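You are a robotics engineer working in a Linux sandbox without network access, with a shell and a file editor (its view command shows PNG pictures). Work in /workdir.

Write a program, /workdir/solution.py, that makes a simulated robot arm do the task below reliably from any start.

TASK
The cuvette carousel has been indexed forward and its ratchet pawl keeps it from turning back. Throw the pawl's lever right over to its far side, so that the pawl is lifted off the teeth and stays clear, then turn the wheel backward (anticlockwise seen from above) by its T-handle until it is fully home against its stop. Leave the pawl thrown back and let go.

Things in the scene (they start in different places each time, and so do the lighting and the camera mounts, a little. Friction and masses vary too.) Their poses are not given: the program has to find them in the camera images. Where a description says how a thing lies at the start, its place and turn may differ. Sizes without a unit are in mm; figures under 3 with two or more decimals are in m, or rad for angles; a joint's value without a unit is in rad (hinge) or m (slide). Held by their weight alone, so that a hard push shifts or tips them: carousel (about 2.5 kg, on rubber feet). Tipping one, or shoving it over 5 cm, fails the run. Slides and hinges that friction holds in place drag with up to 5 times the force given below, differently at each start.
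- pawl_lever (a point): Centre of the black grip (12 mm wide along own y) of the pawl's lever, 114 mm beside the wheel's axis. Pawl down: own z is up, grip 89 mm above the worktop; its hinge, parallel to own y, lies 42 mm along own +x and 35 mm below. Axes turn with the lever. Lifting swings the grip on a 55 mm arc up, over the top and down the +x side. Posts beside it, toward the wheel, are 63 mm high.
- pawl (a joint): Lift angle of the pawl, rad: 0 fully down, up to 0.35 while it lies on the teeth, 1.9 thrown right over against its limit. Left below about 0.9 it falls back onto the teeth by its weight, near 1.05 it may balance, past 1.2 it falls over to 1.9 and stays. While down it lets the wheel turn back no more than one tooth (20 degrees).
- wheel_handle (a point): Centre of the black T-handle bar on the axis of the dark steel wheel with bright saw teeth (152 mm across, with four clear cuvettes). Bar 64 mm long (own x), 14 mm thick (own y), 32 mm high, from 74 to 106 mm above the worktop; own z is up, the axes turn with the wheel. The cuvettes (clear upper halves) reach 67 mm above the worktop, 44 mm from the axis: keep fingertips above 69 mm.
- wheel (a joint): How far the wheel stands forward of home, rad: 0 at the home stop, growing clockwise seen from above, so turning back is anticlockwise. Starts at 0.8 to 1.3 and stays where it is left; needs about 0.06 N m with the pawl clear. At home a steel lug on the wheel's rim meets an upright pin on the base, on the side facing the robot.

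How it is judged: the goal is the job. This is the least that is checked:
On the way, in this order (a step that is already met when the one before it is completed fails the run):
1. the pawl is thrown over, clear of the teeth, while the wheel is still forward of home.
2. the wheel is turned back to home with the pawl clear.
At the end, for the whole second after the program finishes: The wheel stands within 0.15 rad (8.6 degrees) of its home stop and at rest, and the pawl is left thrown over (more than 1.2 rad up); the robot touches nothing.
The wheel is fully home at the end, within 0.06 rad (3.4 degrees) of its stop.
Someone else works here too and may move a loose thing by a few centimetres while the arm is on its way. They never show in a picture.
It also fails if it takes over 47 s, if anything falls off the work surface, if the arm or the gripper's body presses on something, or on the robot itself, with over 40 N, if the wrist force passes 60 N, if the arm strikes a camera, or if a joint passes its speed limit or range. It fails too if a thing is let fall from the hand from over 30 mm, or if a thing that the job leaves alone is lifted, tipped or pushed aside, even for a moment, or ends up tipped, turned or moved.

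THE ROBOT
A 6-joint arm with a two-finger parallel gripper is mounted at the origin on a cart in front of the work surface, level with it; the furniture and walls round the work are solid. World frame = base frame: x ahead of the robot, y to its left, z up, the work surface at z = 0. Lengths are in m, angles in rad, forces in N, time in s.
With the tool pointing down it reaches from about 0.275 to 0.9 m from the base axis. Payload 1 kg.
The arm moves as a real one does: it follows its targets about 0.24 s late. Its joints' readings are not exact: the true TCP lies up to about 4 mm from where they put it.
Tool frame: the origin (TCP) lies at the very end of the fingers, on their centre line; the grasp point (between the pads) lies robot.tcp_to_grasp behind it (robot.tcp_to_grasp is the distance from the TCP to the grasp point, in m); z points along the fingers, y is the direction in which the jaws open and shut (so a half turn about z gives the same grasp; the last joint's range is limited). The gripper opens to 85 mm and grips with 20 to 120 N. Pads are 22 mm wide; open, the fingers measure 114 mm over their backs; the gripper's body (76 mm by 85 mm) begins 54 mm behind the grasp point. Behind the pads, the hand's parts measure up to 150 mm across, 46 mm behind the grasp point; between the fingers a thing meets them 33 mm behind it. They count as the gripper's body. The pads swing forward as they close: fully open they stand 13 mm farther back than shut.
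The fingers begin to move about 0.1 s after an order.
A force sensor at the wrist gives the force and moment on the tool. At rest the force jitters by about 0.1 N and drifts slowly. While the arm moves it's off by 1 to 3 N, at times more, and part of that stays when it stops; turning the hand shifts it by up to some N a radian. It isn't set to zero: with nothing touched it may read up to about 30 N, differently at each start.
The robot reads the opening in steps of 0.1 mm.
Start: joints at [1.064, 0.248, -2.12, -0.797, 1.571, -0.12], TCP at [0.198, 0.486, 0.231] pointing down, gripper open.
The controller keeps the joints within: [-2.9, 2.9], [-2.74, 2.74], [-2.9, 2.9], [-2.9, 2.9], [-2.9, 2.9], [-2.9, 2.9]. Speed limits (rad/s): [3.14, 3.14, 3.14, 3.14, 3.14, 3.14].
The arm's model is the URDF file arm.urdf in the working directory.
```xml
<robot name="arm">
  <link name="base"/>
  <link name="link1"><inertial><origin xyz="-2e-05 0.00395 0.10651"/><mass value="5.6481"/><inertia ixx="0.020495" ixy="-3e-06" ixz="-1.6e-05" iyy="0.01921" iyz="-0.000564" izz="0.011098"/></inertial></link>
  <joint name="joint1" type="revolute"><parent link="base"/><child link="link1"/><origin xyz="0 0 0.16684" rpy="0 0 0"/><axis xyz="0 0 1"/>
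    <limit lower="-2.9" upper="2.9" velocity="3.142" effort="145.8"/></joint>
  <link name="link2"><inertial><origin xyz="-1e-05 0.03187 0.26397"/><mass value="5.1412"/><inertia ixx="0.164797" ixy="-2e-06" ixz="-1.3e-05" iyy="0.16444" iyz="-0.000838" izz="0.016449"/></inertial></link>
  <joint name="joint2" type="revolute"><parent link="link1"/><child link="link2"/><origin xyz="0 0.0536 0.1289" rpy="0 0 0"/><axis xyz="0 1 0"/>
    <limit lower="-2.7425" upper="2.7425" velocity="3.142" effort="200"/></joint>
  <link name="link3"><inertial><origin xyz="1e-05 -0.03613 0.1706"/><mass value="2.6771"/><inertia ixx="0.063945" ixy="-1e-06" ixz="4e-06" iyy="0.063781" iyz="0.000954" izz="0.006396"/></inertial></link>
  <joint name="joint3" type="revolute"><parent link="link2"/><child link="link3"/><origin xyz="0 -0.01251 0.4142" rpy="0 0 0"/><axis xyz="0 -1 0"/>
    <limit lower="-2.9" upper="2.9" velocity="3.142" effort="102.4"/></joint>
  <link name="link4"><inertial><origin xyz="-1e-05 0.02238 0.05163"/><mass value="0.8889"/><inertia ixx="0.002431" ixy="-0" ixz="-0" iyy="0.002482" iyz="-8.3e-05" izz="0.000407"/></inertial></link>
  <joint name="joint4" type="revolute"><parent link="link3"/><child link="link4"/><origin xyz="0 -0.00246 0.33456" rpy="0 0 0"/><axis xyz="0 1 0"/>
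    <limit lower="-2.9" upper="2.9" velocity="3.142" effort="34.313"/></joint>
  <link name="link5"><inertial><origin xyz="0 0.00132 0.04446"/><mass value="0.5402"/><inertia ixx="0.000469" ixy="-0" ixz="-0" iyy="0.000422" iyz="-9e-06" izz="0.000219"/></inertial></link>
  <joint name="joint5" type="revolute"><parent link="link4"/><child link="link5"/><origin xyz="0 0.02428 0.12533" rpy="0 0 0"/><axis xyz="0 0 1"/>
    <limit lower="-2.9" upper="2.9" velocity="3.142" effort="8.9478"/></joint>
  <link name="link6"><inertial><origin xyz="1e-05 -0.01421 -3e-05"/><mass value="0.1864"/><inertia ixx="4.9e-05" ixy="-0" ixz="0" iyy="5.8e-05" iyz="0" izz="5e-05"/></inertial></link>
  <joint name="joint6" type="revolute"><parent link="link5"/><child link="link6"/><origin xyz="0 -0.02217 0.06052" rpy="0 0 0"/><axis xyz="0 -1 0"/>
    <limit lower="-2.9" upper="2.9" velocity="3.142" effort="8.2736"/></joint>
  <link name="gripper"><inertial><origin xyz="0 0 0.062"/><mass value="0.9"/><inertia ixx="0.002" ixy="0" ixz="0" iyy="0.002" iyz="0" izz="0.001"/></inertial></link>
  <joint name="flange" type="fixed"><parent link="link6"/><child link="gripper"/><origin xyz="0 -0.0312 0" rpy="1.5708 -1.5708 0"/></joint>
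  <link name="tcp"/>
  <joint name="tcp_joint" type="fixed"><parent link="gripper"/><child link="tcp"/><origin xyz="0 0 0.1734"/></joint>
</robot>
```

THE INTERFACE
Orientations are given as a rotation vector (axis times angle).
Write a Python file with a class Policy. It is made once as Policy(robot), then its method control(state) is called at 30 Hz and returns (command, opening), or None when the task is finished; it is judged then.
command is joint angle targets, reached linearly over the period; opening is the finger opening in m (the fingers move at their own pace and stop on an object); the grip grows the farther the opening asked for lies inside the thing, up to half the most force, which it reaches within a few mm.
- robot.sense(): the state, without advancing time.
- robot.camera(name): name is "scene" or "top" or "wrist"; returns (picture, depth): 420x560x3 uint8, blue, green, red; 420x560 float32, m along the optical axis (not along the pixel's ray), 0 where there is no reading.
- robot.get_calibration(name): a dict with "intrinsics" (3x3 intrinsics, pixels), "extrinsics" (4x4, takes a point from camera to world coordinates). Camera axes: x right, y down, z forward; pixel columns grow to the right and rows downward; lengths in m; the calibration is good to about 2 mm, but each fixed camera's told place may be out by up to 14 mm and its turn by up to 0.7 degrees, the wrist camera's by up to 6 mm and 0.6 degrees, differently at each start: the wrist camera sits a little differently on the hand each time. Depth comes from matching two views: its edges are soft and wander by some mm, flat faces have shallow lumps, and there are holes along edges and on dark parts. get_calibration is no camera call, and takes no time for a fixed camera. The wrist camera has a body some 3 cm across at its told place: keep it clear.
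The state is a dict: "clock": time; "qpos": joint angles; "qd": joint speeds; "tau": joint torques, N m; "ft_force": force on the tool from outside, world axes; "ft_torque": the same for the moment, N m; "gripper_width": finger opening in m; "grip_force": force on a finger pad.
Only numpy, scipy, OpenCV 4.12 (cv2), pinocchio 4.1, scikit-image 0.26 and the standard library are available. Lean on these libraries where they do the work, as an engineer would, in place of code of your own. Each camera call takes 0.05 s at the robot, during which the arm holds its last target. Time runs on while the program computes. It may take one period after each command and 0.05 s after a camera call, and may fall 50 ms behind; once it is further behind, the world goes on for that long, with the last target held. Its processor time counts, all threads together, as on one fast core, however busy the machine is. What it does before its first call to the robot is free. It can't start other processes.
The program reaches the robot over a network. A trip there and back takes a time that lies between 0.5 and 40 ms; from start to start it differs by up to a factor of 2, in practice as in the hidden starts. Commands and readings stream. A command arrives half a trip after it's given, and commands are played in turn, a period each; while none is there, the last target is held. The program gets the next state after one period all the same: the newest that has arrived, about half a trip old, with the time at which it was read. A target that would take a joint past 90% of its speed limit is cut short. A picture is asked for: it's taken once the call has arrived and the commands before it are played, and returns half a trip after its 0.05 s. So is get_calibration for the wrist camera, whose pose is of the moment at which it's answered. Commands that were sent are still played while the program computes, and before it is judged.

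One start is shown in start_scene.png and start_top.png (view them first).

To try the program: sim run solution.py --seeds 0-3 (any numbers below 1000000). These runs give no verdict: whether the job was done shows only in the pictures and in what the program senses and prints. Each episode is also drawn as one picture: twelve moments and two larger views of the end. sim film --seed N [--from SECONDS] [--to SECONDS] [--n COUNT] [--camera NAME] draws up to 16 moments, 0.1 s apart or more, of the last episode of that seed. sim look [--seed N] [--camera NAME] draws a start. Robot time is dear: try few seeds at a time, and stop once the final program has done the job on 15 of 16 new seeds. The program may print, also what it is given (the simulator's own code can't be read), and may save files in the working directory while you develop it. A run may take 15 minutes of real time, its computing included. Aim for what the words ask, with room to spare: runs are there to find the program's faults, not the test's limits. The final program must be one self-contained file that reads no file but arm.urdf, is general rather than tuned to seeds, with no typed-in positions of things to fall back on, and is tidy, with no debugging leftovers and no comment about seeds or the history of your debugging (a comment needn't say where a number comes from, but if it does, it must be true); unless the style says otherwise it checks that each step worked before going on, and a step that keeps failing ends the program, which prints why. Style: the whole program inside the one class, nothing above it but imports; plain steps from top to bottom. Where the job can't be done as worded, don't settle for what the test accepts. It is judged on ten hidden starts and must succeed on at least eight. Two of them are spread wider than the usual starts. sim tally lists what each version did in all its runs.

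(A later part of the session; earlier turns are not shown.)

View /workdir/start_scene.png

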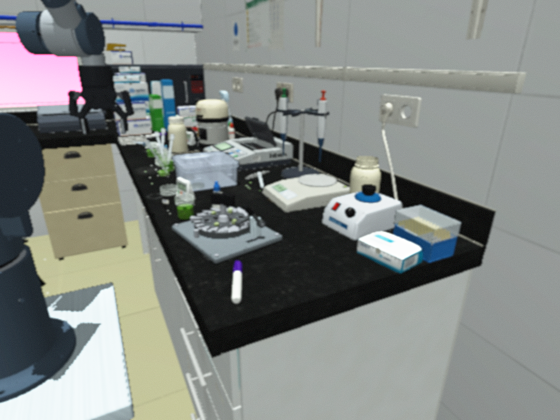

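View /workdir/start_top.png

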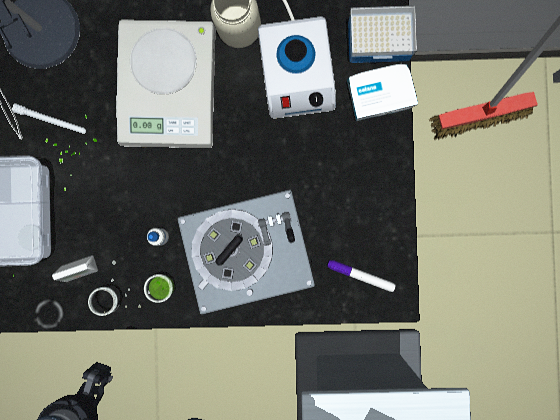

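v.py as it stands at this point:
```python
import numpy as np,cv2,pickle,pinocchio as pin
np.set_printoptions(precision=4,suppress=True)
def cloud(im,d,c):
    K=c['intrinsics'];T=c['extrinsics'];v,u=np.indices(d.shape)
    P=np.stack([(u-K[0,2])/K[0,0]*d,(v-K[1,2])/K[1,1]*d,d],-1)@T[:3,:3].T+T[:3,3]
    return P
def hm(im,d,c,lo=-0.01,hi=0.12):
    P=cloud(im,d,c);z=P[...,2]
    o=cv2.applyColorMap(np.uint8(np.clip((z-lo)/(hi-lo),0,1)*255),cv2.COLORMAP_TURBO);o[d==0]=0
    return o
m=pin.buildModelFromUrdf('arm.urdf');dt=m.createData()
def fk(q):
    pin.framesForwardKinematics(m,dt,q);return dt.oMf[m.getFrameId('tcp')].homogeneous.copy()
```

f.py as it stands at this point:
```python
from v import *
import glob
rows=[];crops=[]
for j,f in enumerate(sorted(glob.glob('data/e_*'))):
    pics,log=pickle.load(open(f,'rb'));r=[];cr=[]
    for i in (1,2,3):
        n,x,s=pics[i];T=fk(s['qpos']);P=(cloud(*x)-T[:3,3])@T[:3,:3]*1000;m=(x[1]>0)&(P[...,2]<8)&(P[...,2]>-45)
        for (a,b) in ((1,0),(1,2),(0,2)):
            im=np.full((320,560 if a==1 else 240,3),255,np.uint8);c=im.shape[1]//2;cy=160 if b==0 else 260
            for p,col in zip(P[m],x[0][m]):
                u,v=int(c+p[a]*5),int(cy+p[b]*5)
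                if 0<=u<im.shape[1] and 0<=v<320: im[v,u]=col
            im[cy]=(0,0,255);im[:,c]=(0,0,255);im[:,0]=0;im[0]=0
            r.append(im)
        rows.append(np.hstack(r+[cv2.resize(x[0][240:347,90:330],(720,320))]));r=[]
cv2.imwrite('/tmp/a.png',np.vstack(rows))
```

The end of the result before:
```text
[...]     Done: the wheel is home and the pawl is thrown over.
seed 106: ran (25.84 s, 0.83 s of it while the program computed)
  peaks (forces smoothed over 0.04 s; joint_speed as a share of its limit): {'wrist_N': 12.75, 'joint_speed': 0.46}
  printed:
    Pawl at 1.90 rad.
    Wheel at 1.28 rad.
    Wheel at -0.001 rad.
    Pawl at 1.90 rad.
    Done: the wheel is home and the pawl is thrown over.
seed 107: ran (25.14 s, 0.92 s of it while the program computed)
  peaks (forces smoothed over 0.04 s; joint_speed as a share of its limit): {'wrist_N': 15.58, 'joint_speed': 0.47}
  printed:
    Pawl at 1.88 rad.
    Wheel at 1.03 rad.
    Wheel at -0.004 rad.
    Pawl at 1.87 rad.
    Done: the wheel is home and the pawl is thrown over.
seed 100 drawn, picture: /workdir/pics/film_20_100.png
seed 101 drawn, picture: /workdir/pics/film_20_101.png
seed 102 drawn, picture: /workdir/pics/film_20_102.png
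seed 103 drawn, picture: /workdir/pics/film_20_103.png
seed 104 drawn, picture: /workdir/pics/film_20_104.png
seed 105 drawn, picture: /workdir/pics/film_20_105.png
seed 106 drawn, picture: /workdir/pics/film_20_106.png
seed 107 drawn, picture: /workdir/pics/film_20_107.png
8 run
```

```bash
cd /workdir; cat > off2.py <<'E'
from v import *
import glob,solution
class R:
    def camera(s,n): return s.x[:2]
    def get_calibration(s,n): return s.x[2]
rng=np.random.default_rng(0);bad=n_=0
for f in sorted(glob.glob('data/r_*')):
    pics,log=pickle.load(open(f,'rb'));r=R();P=solution.Policy(r)
    r.x=pics[1][1];P.state=pics[1][2];P.calibrate_wrist_camera()
    ref=pics[-1][3]
    for i,(n,x,s,_) in enumerate(pics[2:]):
      for k in range(3):
        a=rng.uniform(0,6.3);r.x=x;P.state=s;P.pose=ref+[.065*np.cos(a),.065*np.sin(a),rng.uniform(-.35,.35)];n_+=1
        try:
            P.look();e=P.pose-ref
            if np.hypot(*e[:2])>.004 or abs(e[2])>.03: bad+=1;print(f,i,e)
        except Exception as e: bad+=1;print(f,i,repr(e))
print(bad,'bad of',n_)
E
python off2.py; cat > sheet.py <<'E'
import cv2,numpy as np,sys,glob
a=[cv2.resize(cv2.imread(glob.glob(f'pics/film_*_{s}.png')[0])[675:],None,fx=.8,fy=.8) for s in range(int(sys.argv[1]),int(sys.argv[1])+8)]
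cv2.imwrite('/tmp/a.png',np.vstack([np.hstack(a[i:i+2]) for i in range(0,8,2)]))
E
python sheet.py 100; sed -n 1,235p solution.py
```

View /tmp/a.png

```text
0 bad of 117
from collections import deque

import cv2
import numpy as np
import pinocchio as pin
from scipy import ndimage, optimize, special


class Policy:
    """Throws the carousel's pawl over, then turns the wheel back to its home stop.

    The carousel's frame has its origin on the worktop under the wheel's axis, x pointing
    away from the home pin and z up. Its pose is (x, y, yaw) in the world. The hand always
    points straight down. Every step is a generator that yields one command per period.
    """

    PERIOD = 1 / 30
    TRIES = 3
    LAST_TRY_TIME = 36.0

    # The carousel's shape, in its own frame.
    PLATE_CENTRE = np.array([-0.010, -0.023])
    PLATE_HALF = np.array([0.095, 0.113])
    PLATE_TOP = 0.016
    WHEEL_RADIUS = 0.076
    WHEEL_TOP = 0.038
    HANDLE_TOP = 0.106
    HINGE = np.array([0.034, -0.114, 0.054])
    LEVER_LENGTH = 0.055
    LEVER_REST = np.arctan2(35, 42)  # the lever's slope with the pawl fully down
    PAWL_LIMIT = 1.9
    PAWL_THROWN = 1.6

    # The hand, and the heights of its tip.
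    PAD_HALF_WIDTH = 0.011
    WIDE_OPEN = 0.085
    OPEN = 0.045
    SURVEY_HEIGHT = 0.21
    HOVER_HEIGHT = 0.145
    HANDLE_GRASP_HEIGHT = 0.081
    LEVER_GRASP_DEPTH = 0.012  # how far the fingertips reach below the grip's centre

    class Failed(Exception):
        """A step did not work; the message says why."""

    def __init__(self, robot):
        self.robot = robot
        self.model = pin.buildModelFromUrdf("arm.urdf")
        self.data = self.model.createData()
        self.tcp = self.model.getFrameId("tcp")
        self.state = None
        self.target = None
        self.start = None
        self.opening = self.WIDE_OPEN
        self.pad_force = None  # when set, the opening is trimmed to hold this force on the pads
        self.mount_error = np.zeros(3)
        self.pose = None
        self.steps = self.job()

    def control(self, state):
        self.state = state
        return next(self.steps, None)

    # ------------------------------------------------------------------ the job

    def job(self):
        self.target = self.state["qpos"].copy()
        self.start = self.hand(self.target)
        try:
            yield from self.attempt("find the carousel", self.find_carousel)
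            yield from self.attempt("throw the pawl", self.throw_pawl)
            yield from self.attempt("turn the wheel home", self.turn_wheel_home)
            self.check_pawl_thrown()
            print("Done: the wheel is home and the pawl is thrown over.")
        except self.Failed as reason:
            print(f"Stopped: {reason}")

    def attempt(self, name, step):
        """Runs a step, letting go and backing off after each failed try."""
        for _ in range(self.TRIES):
            if self.state["clock"] > self.LAST_TRY_TIME:
                raise self.Failed(f"no time is left to {name}")
            try:
                yield from step()
                return
            except self.Failed as reason:
                print(f"Could not {name}: {reason}")
                yield from self.let_go()
        raise self.Failed(f"could not {name} in {self.TRIES} tries")

    def find_carousel(self):
        # Get a rough place from the top camera, with the arm out of its view.
        self.opening = self.WIDE_OPEN
        yield from self.move(*self.start)
        x, y = self.find_wheel_from_above()

        # Get the exact place and turn from the wrist camera.
        yield from self.move([x - 0.03, y - 0.02, self.SURVEY_HEIGHT], 0.0)
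        yield from self.settle()
        self.calibrate_wrist_camera()
        self.pose = np.array([x, y, 0.0])
        self.look(yaw_range=np.pi / 2)

    def throw_pawl(self):
        # Hover over the lever and see how it lies.
        self.opening = self.OPEN
        points = yield from self.hover(lambda: (self.lever_grasp(0.2), self.pose[2]))
        pawl = self.measure_pawl(points)
        if pawl > self.PAWL_THROWN:
            return

        # Straddle the grip, make sure it is still there, and pinch it.
        yaw = self.pose[2]
        yield from self.move(self.lever_grasp(pawl), yaw, speed=0.12, force_limit=12)
        yield from self.settle()
        self.check_unmoved()
        yield from self.pinch(width=0.012, squeeze=0.001)

        # Ease the pinch so that the grip can swivel between the pads, and carry it round its hinge.
        self.pad_force = 3.0
        yield from self.wait(0.6)
        end = self.PAWL_LIMIT - 0.05
        yield from self.follow(lambda s: (self.lever_grasp(pawl + s * (end - pawl)), yaw),
                               duration=3.0, force_limit=20)
        yield from self.settle()
        yield from self.let_go()
        self.check_pawl_thrown()

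    def turn_wheel_home(self):
        # Hover over the handle and see how far the wheel stands forward.
        self.opening = self.OPEN
        points = yield from self.hover(lambda: (self.pose[:2], self.pose[2] - 0.5))
        wheel = self.measure_wheel(points)
        print(f"Wheel at {wheel:.2f} rad.")

        # Choose the hand's yaw at home: half a turn round if the last joint would run out of range.
        home = self.pose[2]
        if self.target[0] - (home - wheel) > 2.75:
            home += np.pi

        # Straddle the handle, make sure it is still there, and grip it.
        yield from self.move([*self.pose[:2], self.HOVER_HEIGHT - 0.01], home - wheel)
        grasp = np.array([*self.pose[:2], self.HANDLE_GRASP_HEIGHT])
        yield from self.move(grasp, home - wheel, speed=0.12, force_limit=12)
        yield from self.settle()
        self.check_unmoved()
        unloaded = self.state["ft_force"]
        yield from self.pinch(width=0.014, squeeze=0.002)

        # Turn it to its stop, let go, and look at the result from above.
        yield from self.turn_to_stop(home, unloaded)
        yield from self.let_go()
        yield from self.move([*self.pose[:2], self.SURVEY_HEIGHT - 0.03], self.pose[2])
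        yield from self.settle()
        wheel = self.measure_wheel(self.look())
        print(f"Wheel at {wheel:.3f} rad.")
        if wheel > 0.045:
            raise self.Failed("the wheel is short of home")

    # ------------------------------------------------------------------ handling

    def hover(self, aim):
        """Holds the hand over aim() = (place, yaw), re-aiming until the carousel stays put."""
        for _ in range(self.TRIES):
            before = self.pose
            place, yaw = aim()
            yield from self.move([*place[:2], self.HOVER_HEIGHT], yaw)
            yield from self.settle()
            points = self.look()
            if not self.has_moved(before):
                return points
            print("The carousel has moved; aiming again.")
        raise self.Failed("the carousel keeps moving")

    def check_unmoved(self):
        before = self.pose
        self.look()
        if self.has_moved(before):
            raise self.Failed("the carousel was moved")
        self.pose = before

    def check_pawl_thrown(self):
        pawl = self.measure_pawl(self.look())
        print(f"Pawl at {pawl:.2f} rad.")
        if pawl < self.PAWL_THROWN:
            raise self.Failed("the lever is not thrown over")

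    def has_moved(self, before):
        change = self.pose - before
        return np.hypot(*change[:2]) > 0.005 or abs(change[2]) > 0.04

    def pinch(self, width, squeeze):
        """Closes on a part of the carousel and corrects its place by how far the arm gives way."""
        self.opening = width + 0.006
        yield from self.wait(0.25)
        for self.opening in np.linspace(self.opening, width - squeeze, 12):
            yield from self.wait(self.PERIOD)
        yield from self.wait(0.3)
        if self.state["grip_force"] < 5 or abs(self.state["gripper_width"] - width) > 0.003:
            raise self.Failed("the fingers did not close on the part")
        place, yaw = self.hand(self.target)
        across = np.array([-np.sin(yaw), np.cos(yaw), 0])
        shift = across * (across @ (self.hand(self.state["qpos"])[0] - place))
        self.pose = self.pose + shift
        yield from self.command(place + shift, yaw)

    def turn_to_stop(self, home, unloaded):
        """Turns the held handle anticlockwise, slowing near home, until the stop is felt.

        The torque reading drifts as the hand turns, so only a quick rise counts as the stop.
        The hand gives way to side force, which keeps it centred on the wheel's axis.
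        """
        place, yaw = self.hand(self.target)
        speed = 0.0
        torques = deque([self.state["ft_torque"][2]], maxlen=10)
        while True:
            force = self.state["ft_force"] - unloaded
            rise = torques[0] - torques[-1]
            if rise > 0.4 and yaw > home - 0.1:
                break
            if rise > 0.9 or np.linalg.norm(force) > 30:
                self.target = self.state["qpos"].copy()
                raise self.Failed("the wheel is jammed")
            if yaw > home + 0.15:
                raise self.Failed("the home stop was not felt")
            speed = min(speed + 0.04, np.clip(2.5 * (home - 0.05 - yaw), 0.1, 0.6))
            yaw += speed * self.PERIOD
            place[:2] += 5e-6 * force[:2]
            yield from self.command(place, yaw)
            torques.append(self.state["ft_torque"][2])

        # Take the strain off the stop before the fingers open.
        _, yaw = self.hand(self.state["qpos"])
        yield from self.command(place, yaw - 0.005)
        yield from self.wait(0.3)
```

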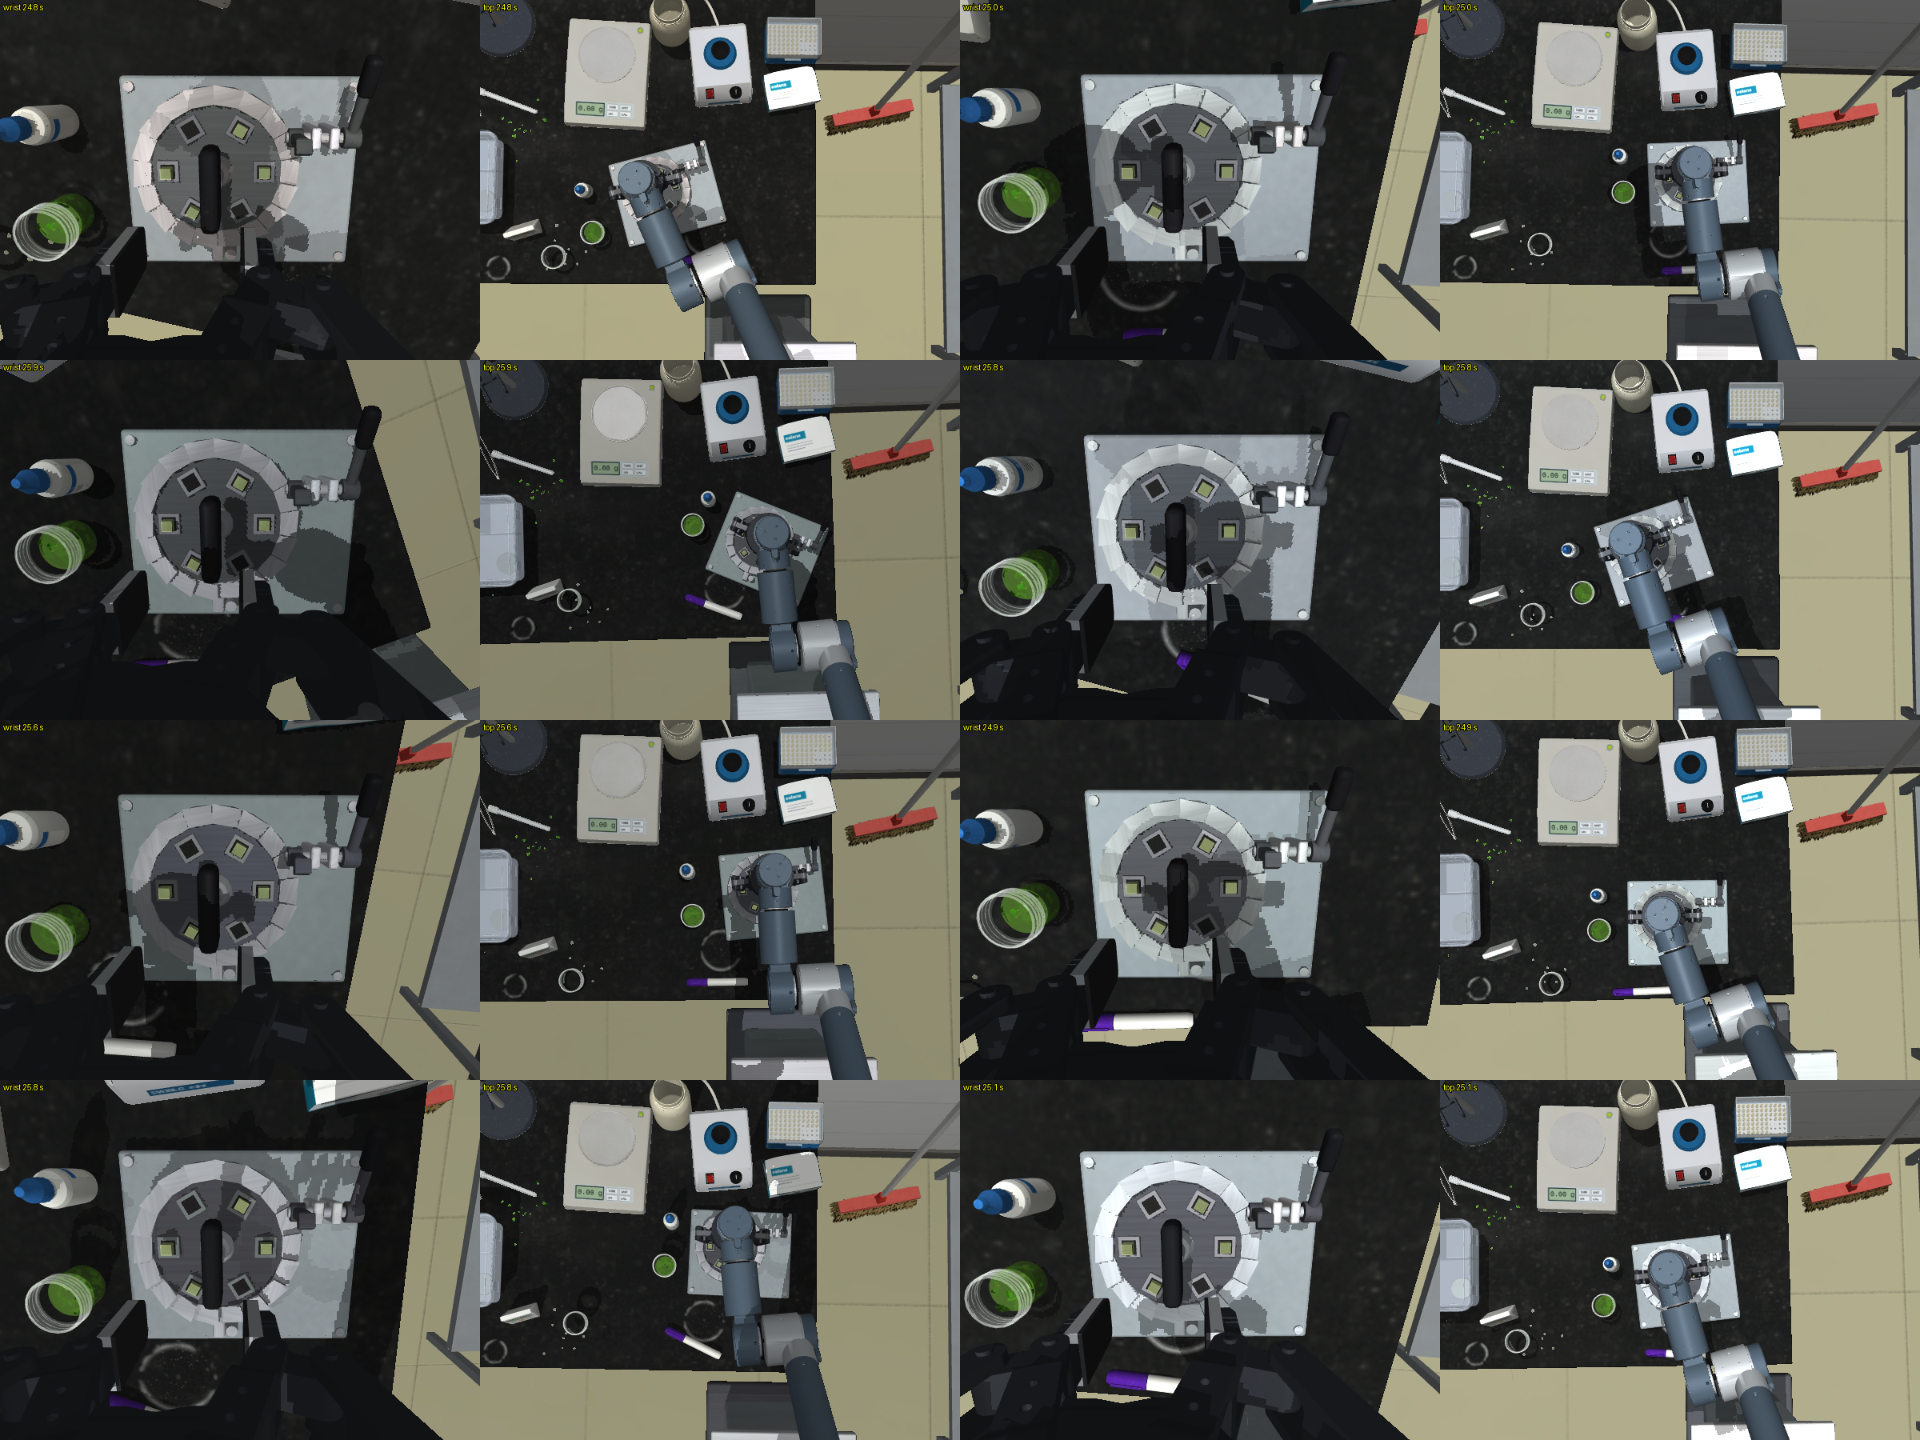

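```bash
cd /workdir; sim run solution.py --seeds 108-115 | grep -v drawn; python sheet.py 108; sim tally solution.py
```

View /tmp/a.png

```text
seed 108: ran (25.34 s, 0.9 s of it while the program computed)
  peaks (forces smoothed over 0.04 s; joint_speed as a share of its limit): {'wrist_N': 6.17, 'joint_speed': 0.47}
  printed:
    Pawl at 1.87 rad.
    Wheel at 1.05 rad.
    Wheel at 0.006 rad.
    Pawl at 1.88 rad.
    Done: the wheel is home and the pawl is thrown over.
seed 109: ran (24.87 s, 0.88 s of it while the program computed)
  peaks (forces smoothed over 0.04 s; joint_speed as a share of its limit): {'wrist_N': 6.83, 'joint_speed': 0.47}
  printed:
    Pawl at 1.89 rad.
    Wheel at 1.09 rad.
    Wheel at 0.010 rad.
    Pawl at 1.86 rad.
    Done: the wheel is home and the pawl is thrown over.
seed 110: ran (24.91 s, 0.98 s of it while the program computed)
  peaks (forces smoothed over 0.04 s; joint_speed as a share of its limit): {'wrist_N': 12.89, 'joint_speed': 0.48}
  printed:
    Pawl at 1.87 rad.
    Wheel at 0.93 rad.
    Wheel at 0.018 rad.
    Pawl at 1.86 rad.
    Done: the wheel is home and the pawl is thrown over.
seed 111: ran (25.28 s, 0.89 s of it while the program computed)
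  peaks (forces smoothed over 0.04 s; joint_speed as a share of its limit): {'wrist_N': 12.51, 'joint_speed': 0.46}
  printed:
    Pawl at 1.88 rad.
    Wheel at 1.20 rad.
    Wheel at 0.006 rad.
    Pawl at 1.88 rad.
    Done: the wheel is home and the pawl is thrown over.
seed 112: ran (24.45 s, 0.97 s of it while the program computed)
  peaks (forces smoothed over 0.04 s; joint_speed as a share of its limit): {'wrist_N': 9.33, 'joint_speed': 0.5}
  printed:
    Pawl at 1.88 rad.
    Wheel at 0.84 rad.
    Wheel at 0.010 rad.
    Pawl at 1.88 rad.
    Done: the wheel is home and the pawl is thrown over.
seed 113: ran (25.16 s, 0.84 s of it while the program computed)
  peaks (forces smoothed over 0.04 s; joint_speed as a share of its limit): {'wrist_N': 8.64, 'joint_speed': 0.46}
  printed:
    Pawl at 1.88 rad.
    Wheel at 1.04 rad.
    Wheel at 0.010 rad.
    Pawl at 1.86 rad.
    Done: the wheel is home and the pawl is thrown over.
seed 114: ran (25.3 s, 0.88 s of it while the program computed)
  peaks (forces smoothed over 0.04 s; joint_speed as a share of its limit): {'wrist_N': 10.66, 'joint_speed': 0.45}
  printed:
    Pawl at 1.86 rad.
    Wheel at 1.09 rad.
    Wheel at 0.006 rad.
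    Pawl at 1.88 rad.
    Done: the wheel is home and the pawl is thrown over.
seed 115: ran (24.19 s, 0.92 s of it while the program computed)
  peaks (forces smoothed over 0.04 s; joint_speed as a share of its limit): {'wrist_N': 11.84, 'joint_speed': 0.45}
  printed:
    Pawl at 1.85 rad.
    Wheel at 0.81 rad.
    Wheel at -0.011 rad.
    Pawl at 1.86 rad.
    Done: the wheel is home and the pawl is thrown over.
8 run
version 1, grab.py: 3 runs, on seeds 1-3; peak wrist force 1 N, highest fall 0 mm, largest shift of a thing to be left alone 1 mm
version 2, explore.py: 2 runs, on seeds 1-2; peak wrist force 1 N, highest fall 0 mm, largest shift of a thing to be left alone 0 mm
version 3, dev.py: 1 runs, on seeds 1; peak wrist force 26 N, highest fall 0 mm, largest shift of a thing to be left alone 0 mm
version 4, dev.py: 1 runs, on seeds 1; peak wrist force 13 N, highest fall 0 mm, largest shift of a thing to be left alone 0 mm
version 5, dev.py: 4 runs, on seeds 2-5; peak wrist force 12 N, highest fall 0 mm, largest shift of a thing to be left alone 0 mm
version 6, devflip.py: 1 runs, on seeds 2; peak wrist force 8 N, highest fall 0 mm, largest shift of a thing to be left alone 0 mm
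version 7, solution.py as it stands: 16 runs, on seeds 100-115; peak wrist force 16 N, highest fall 0 mm, largest shift of a thing to be left alone 0 mm
```

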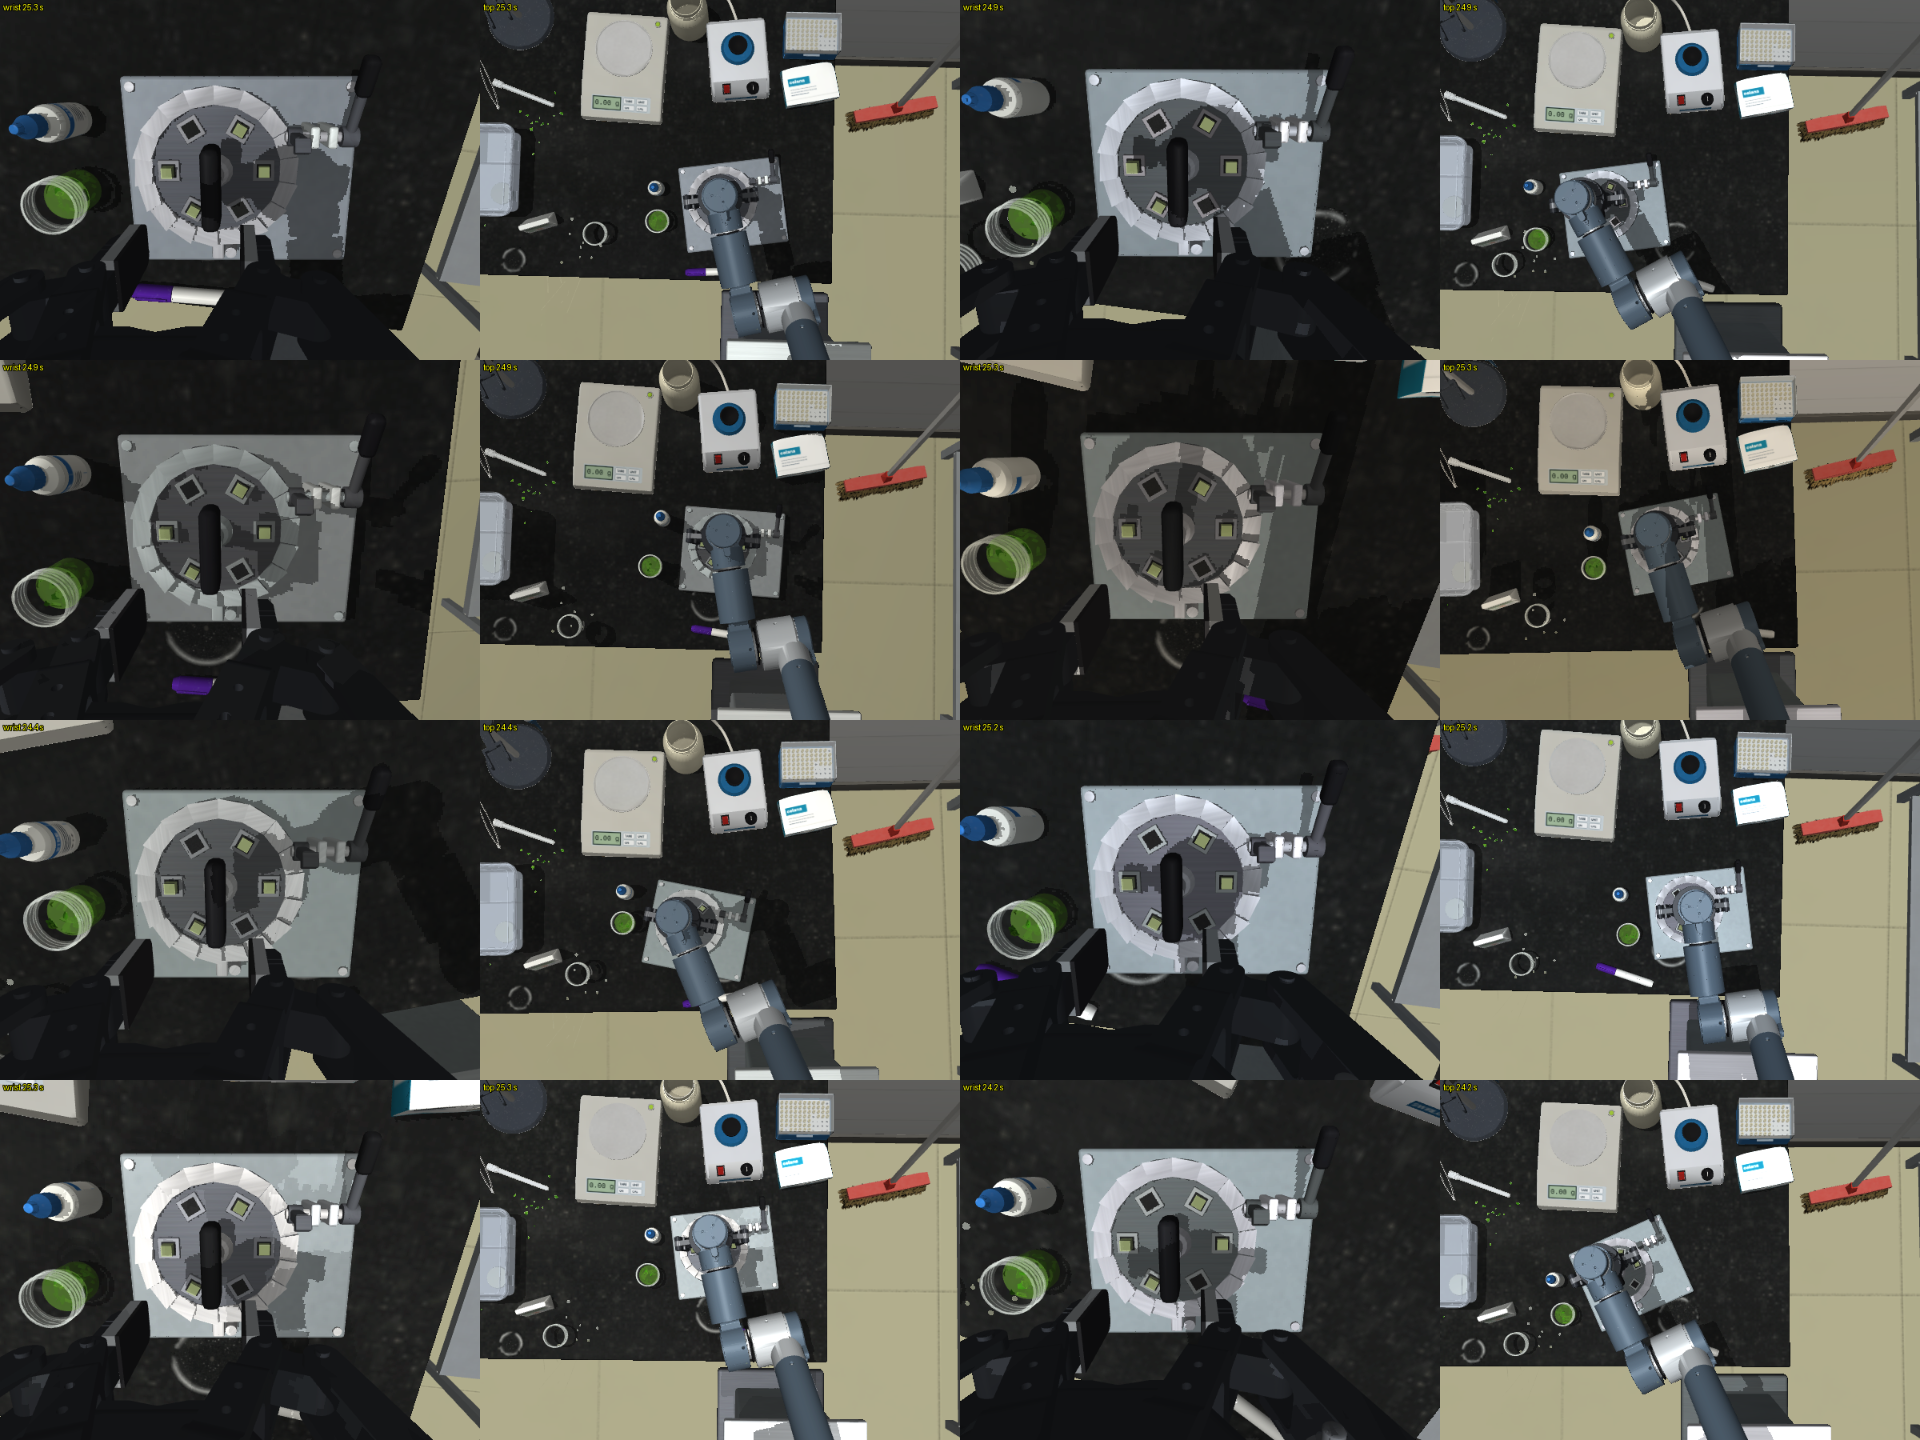

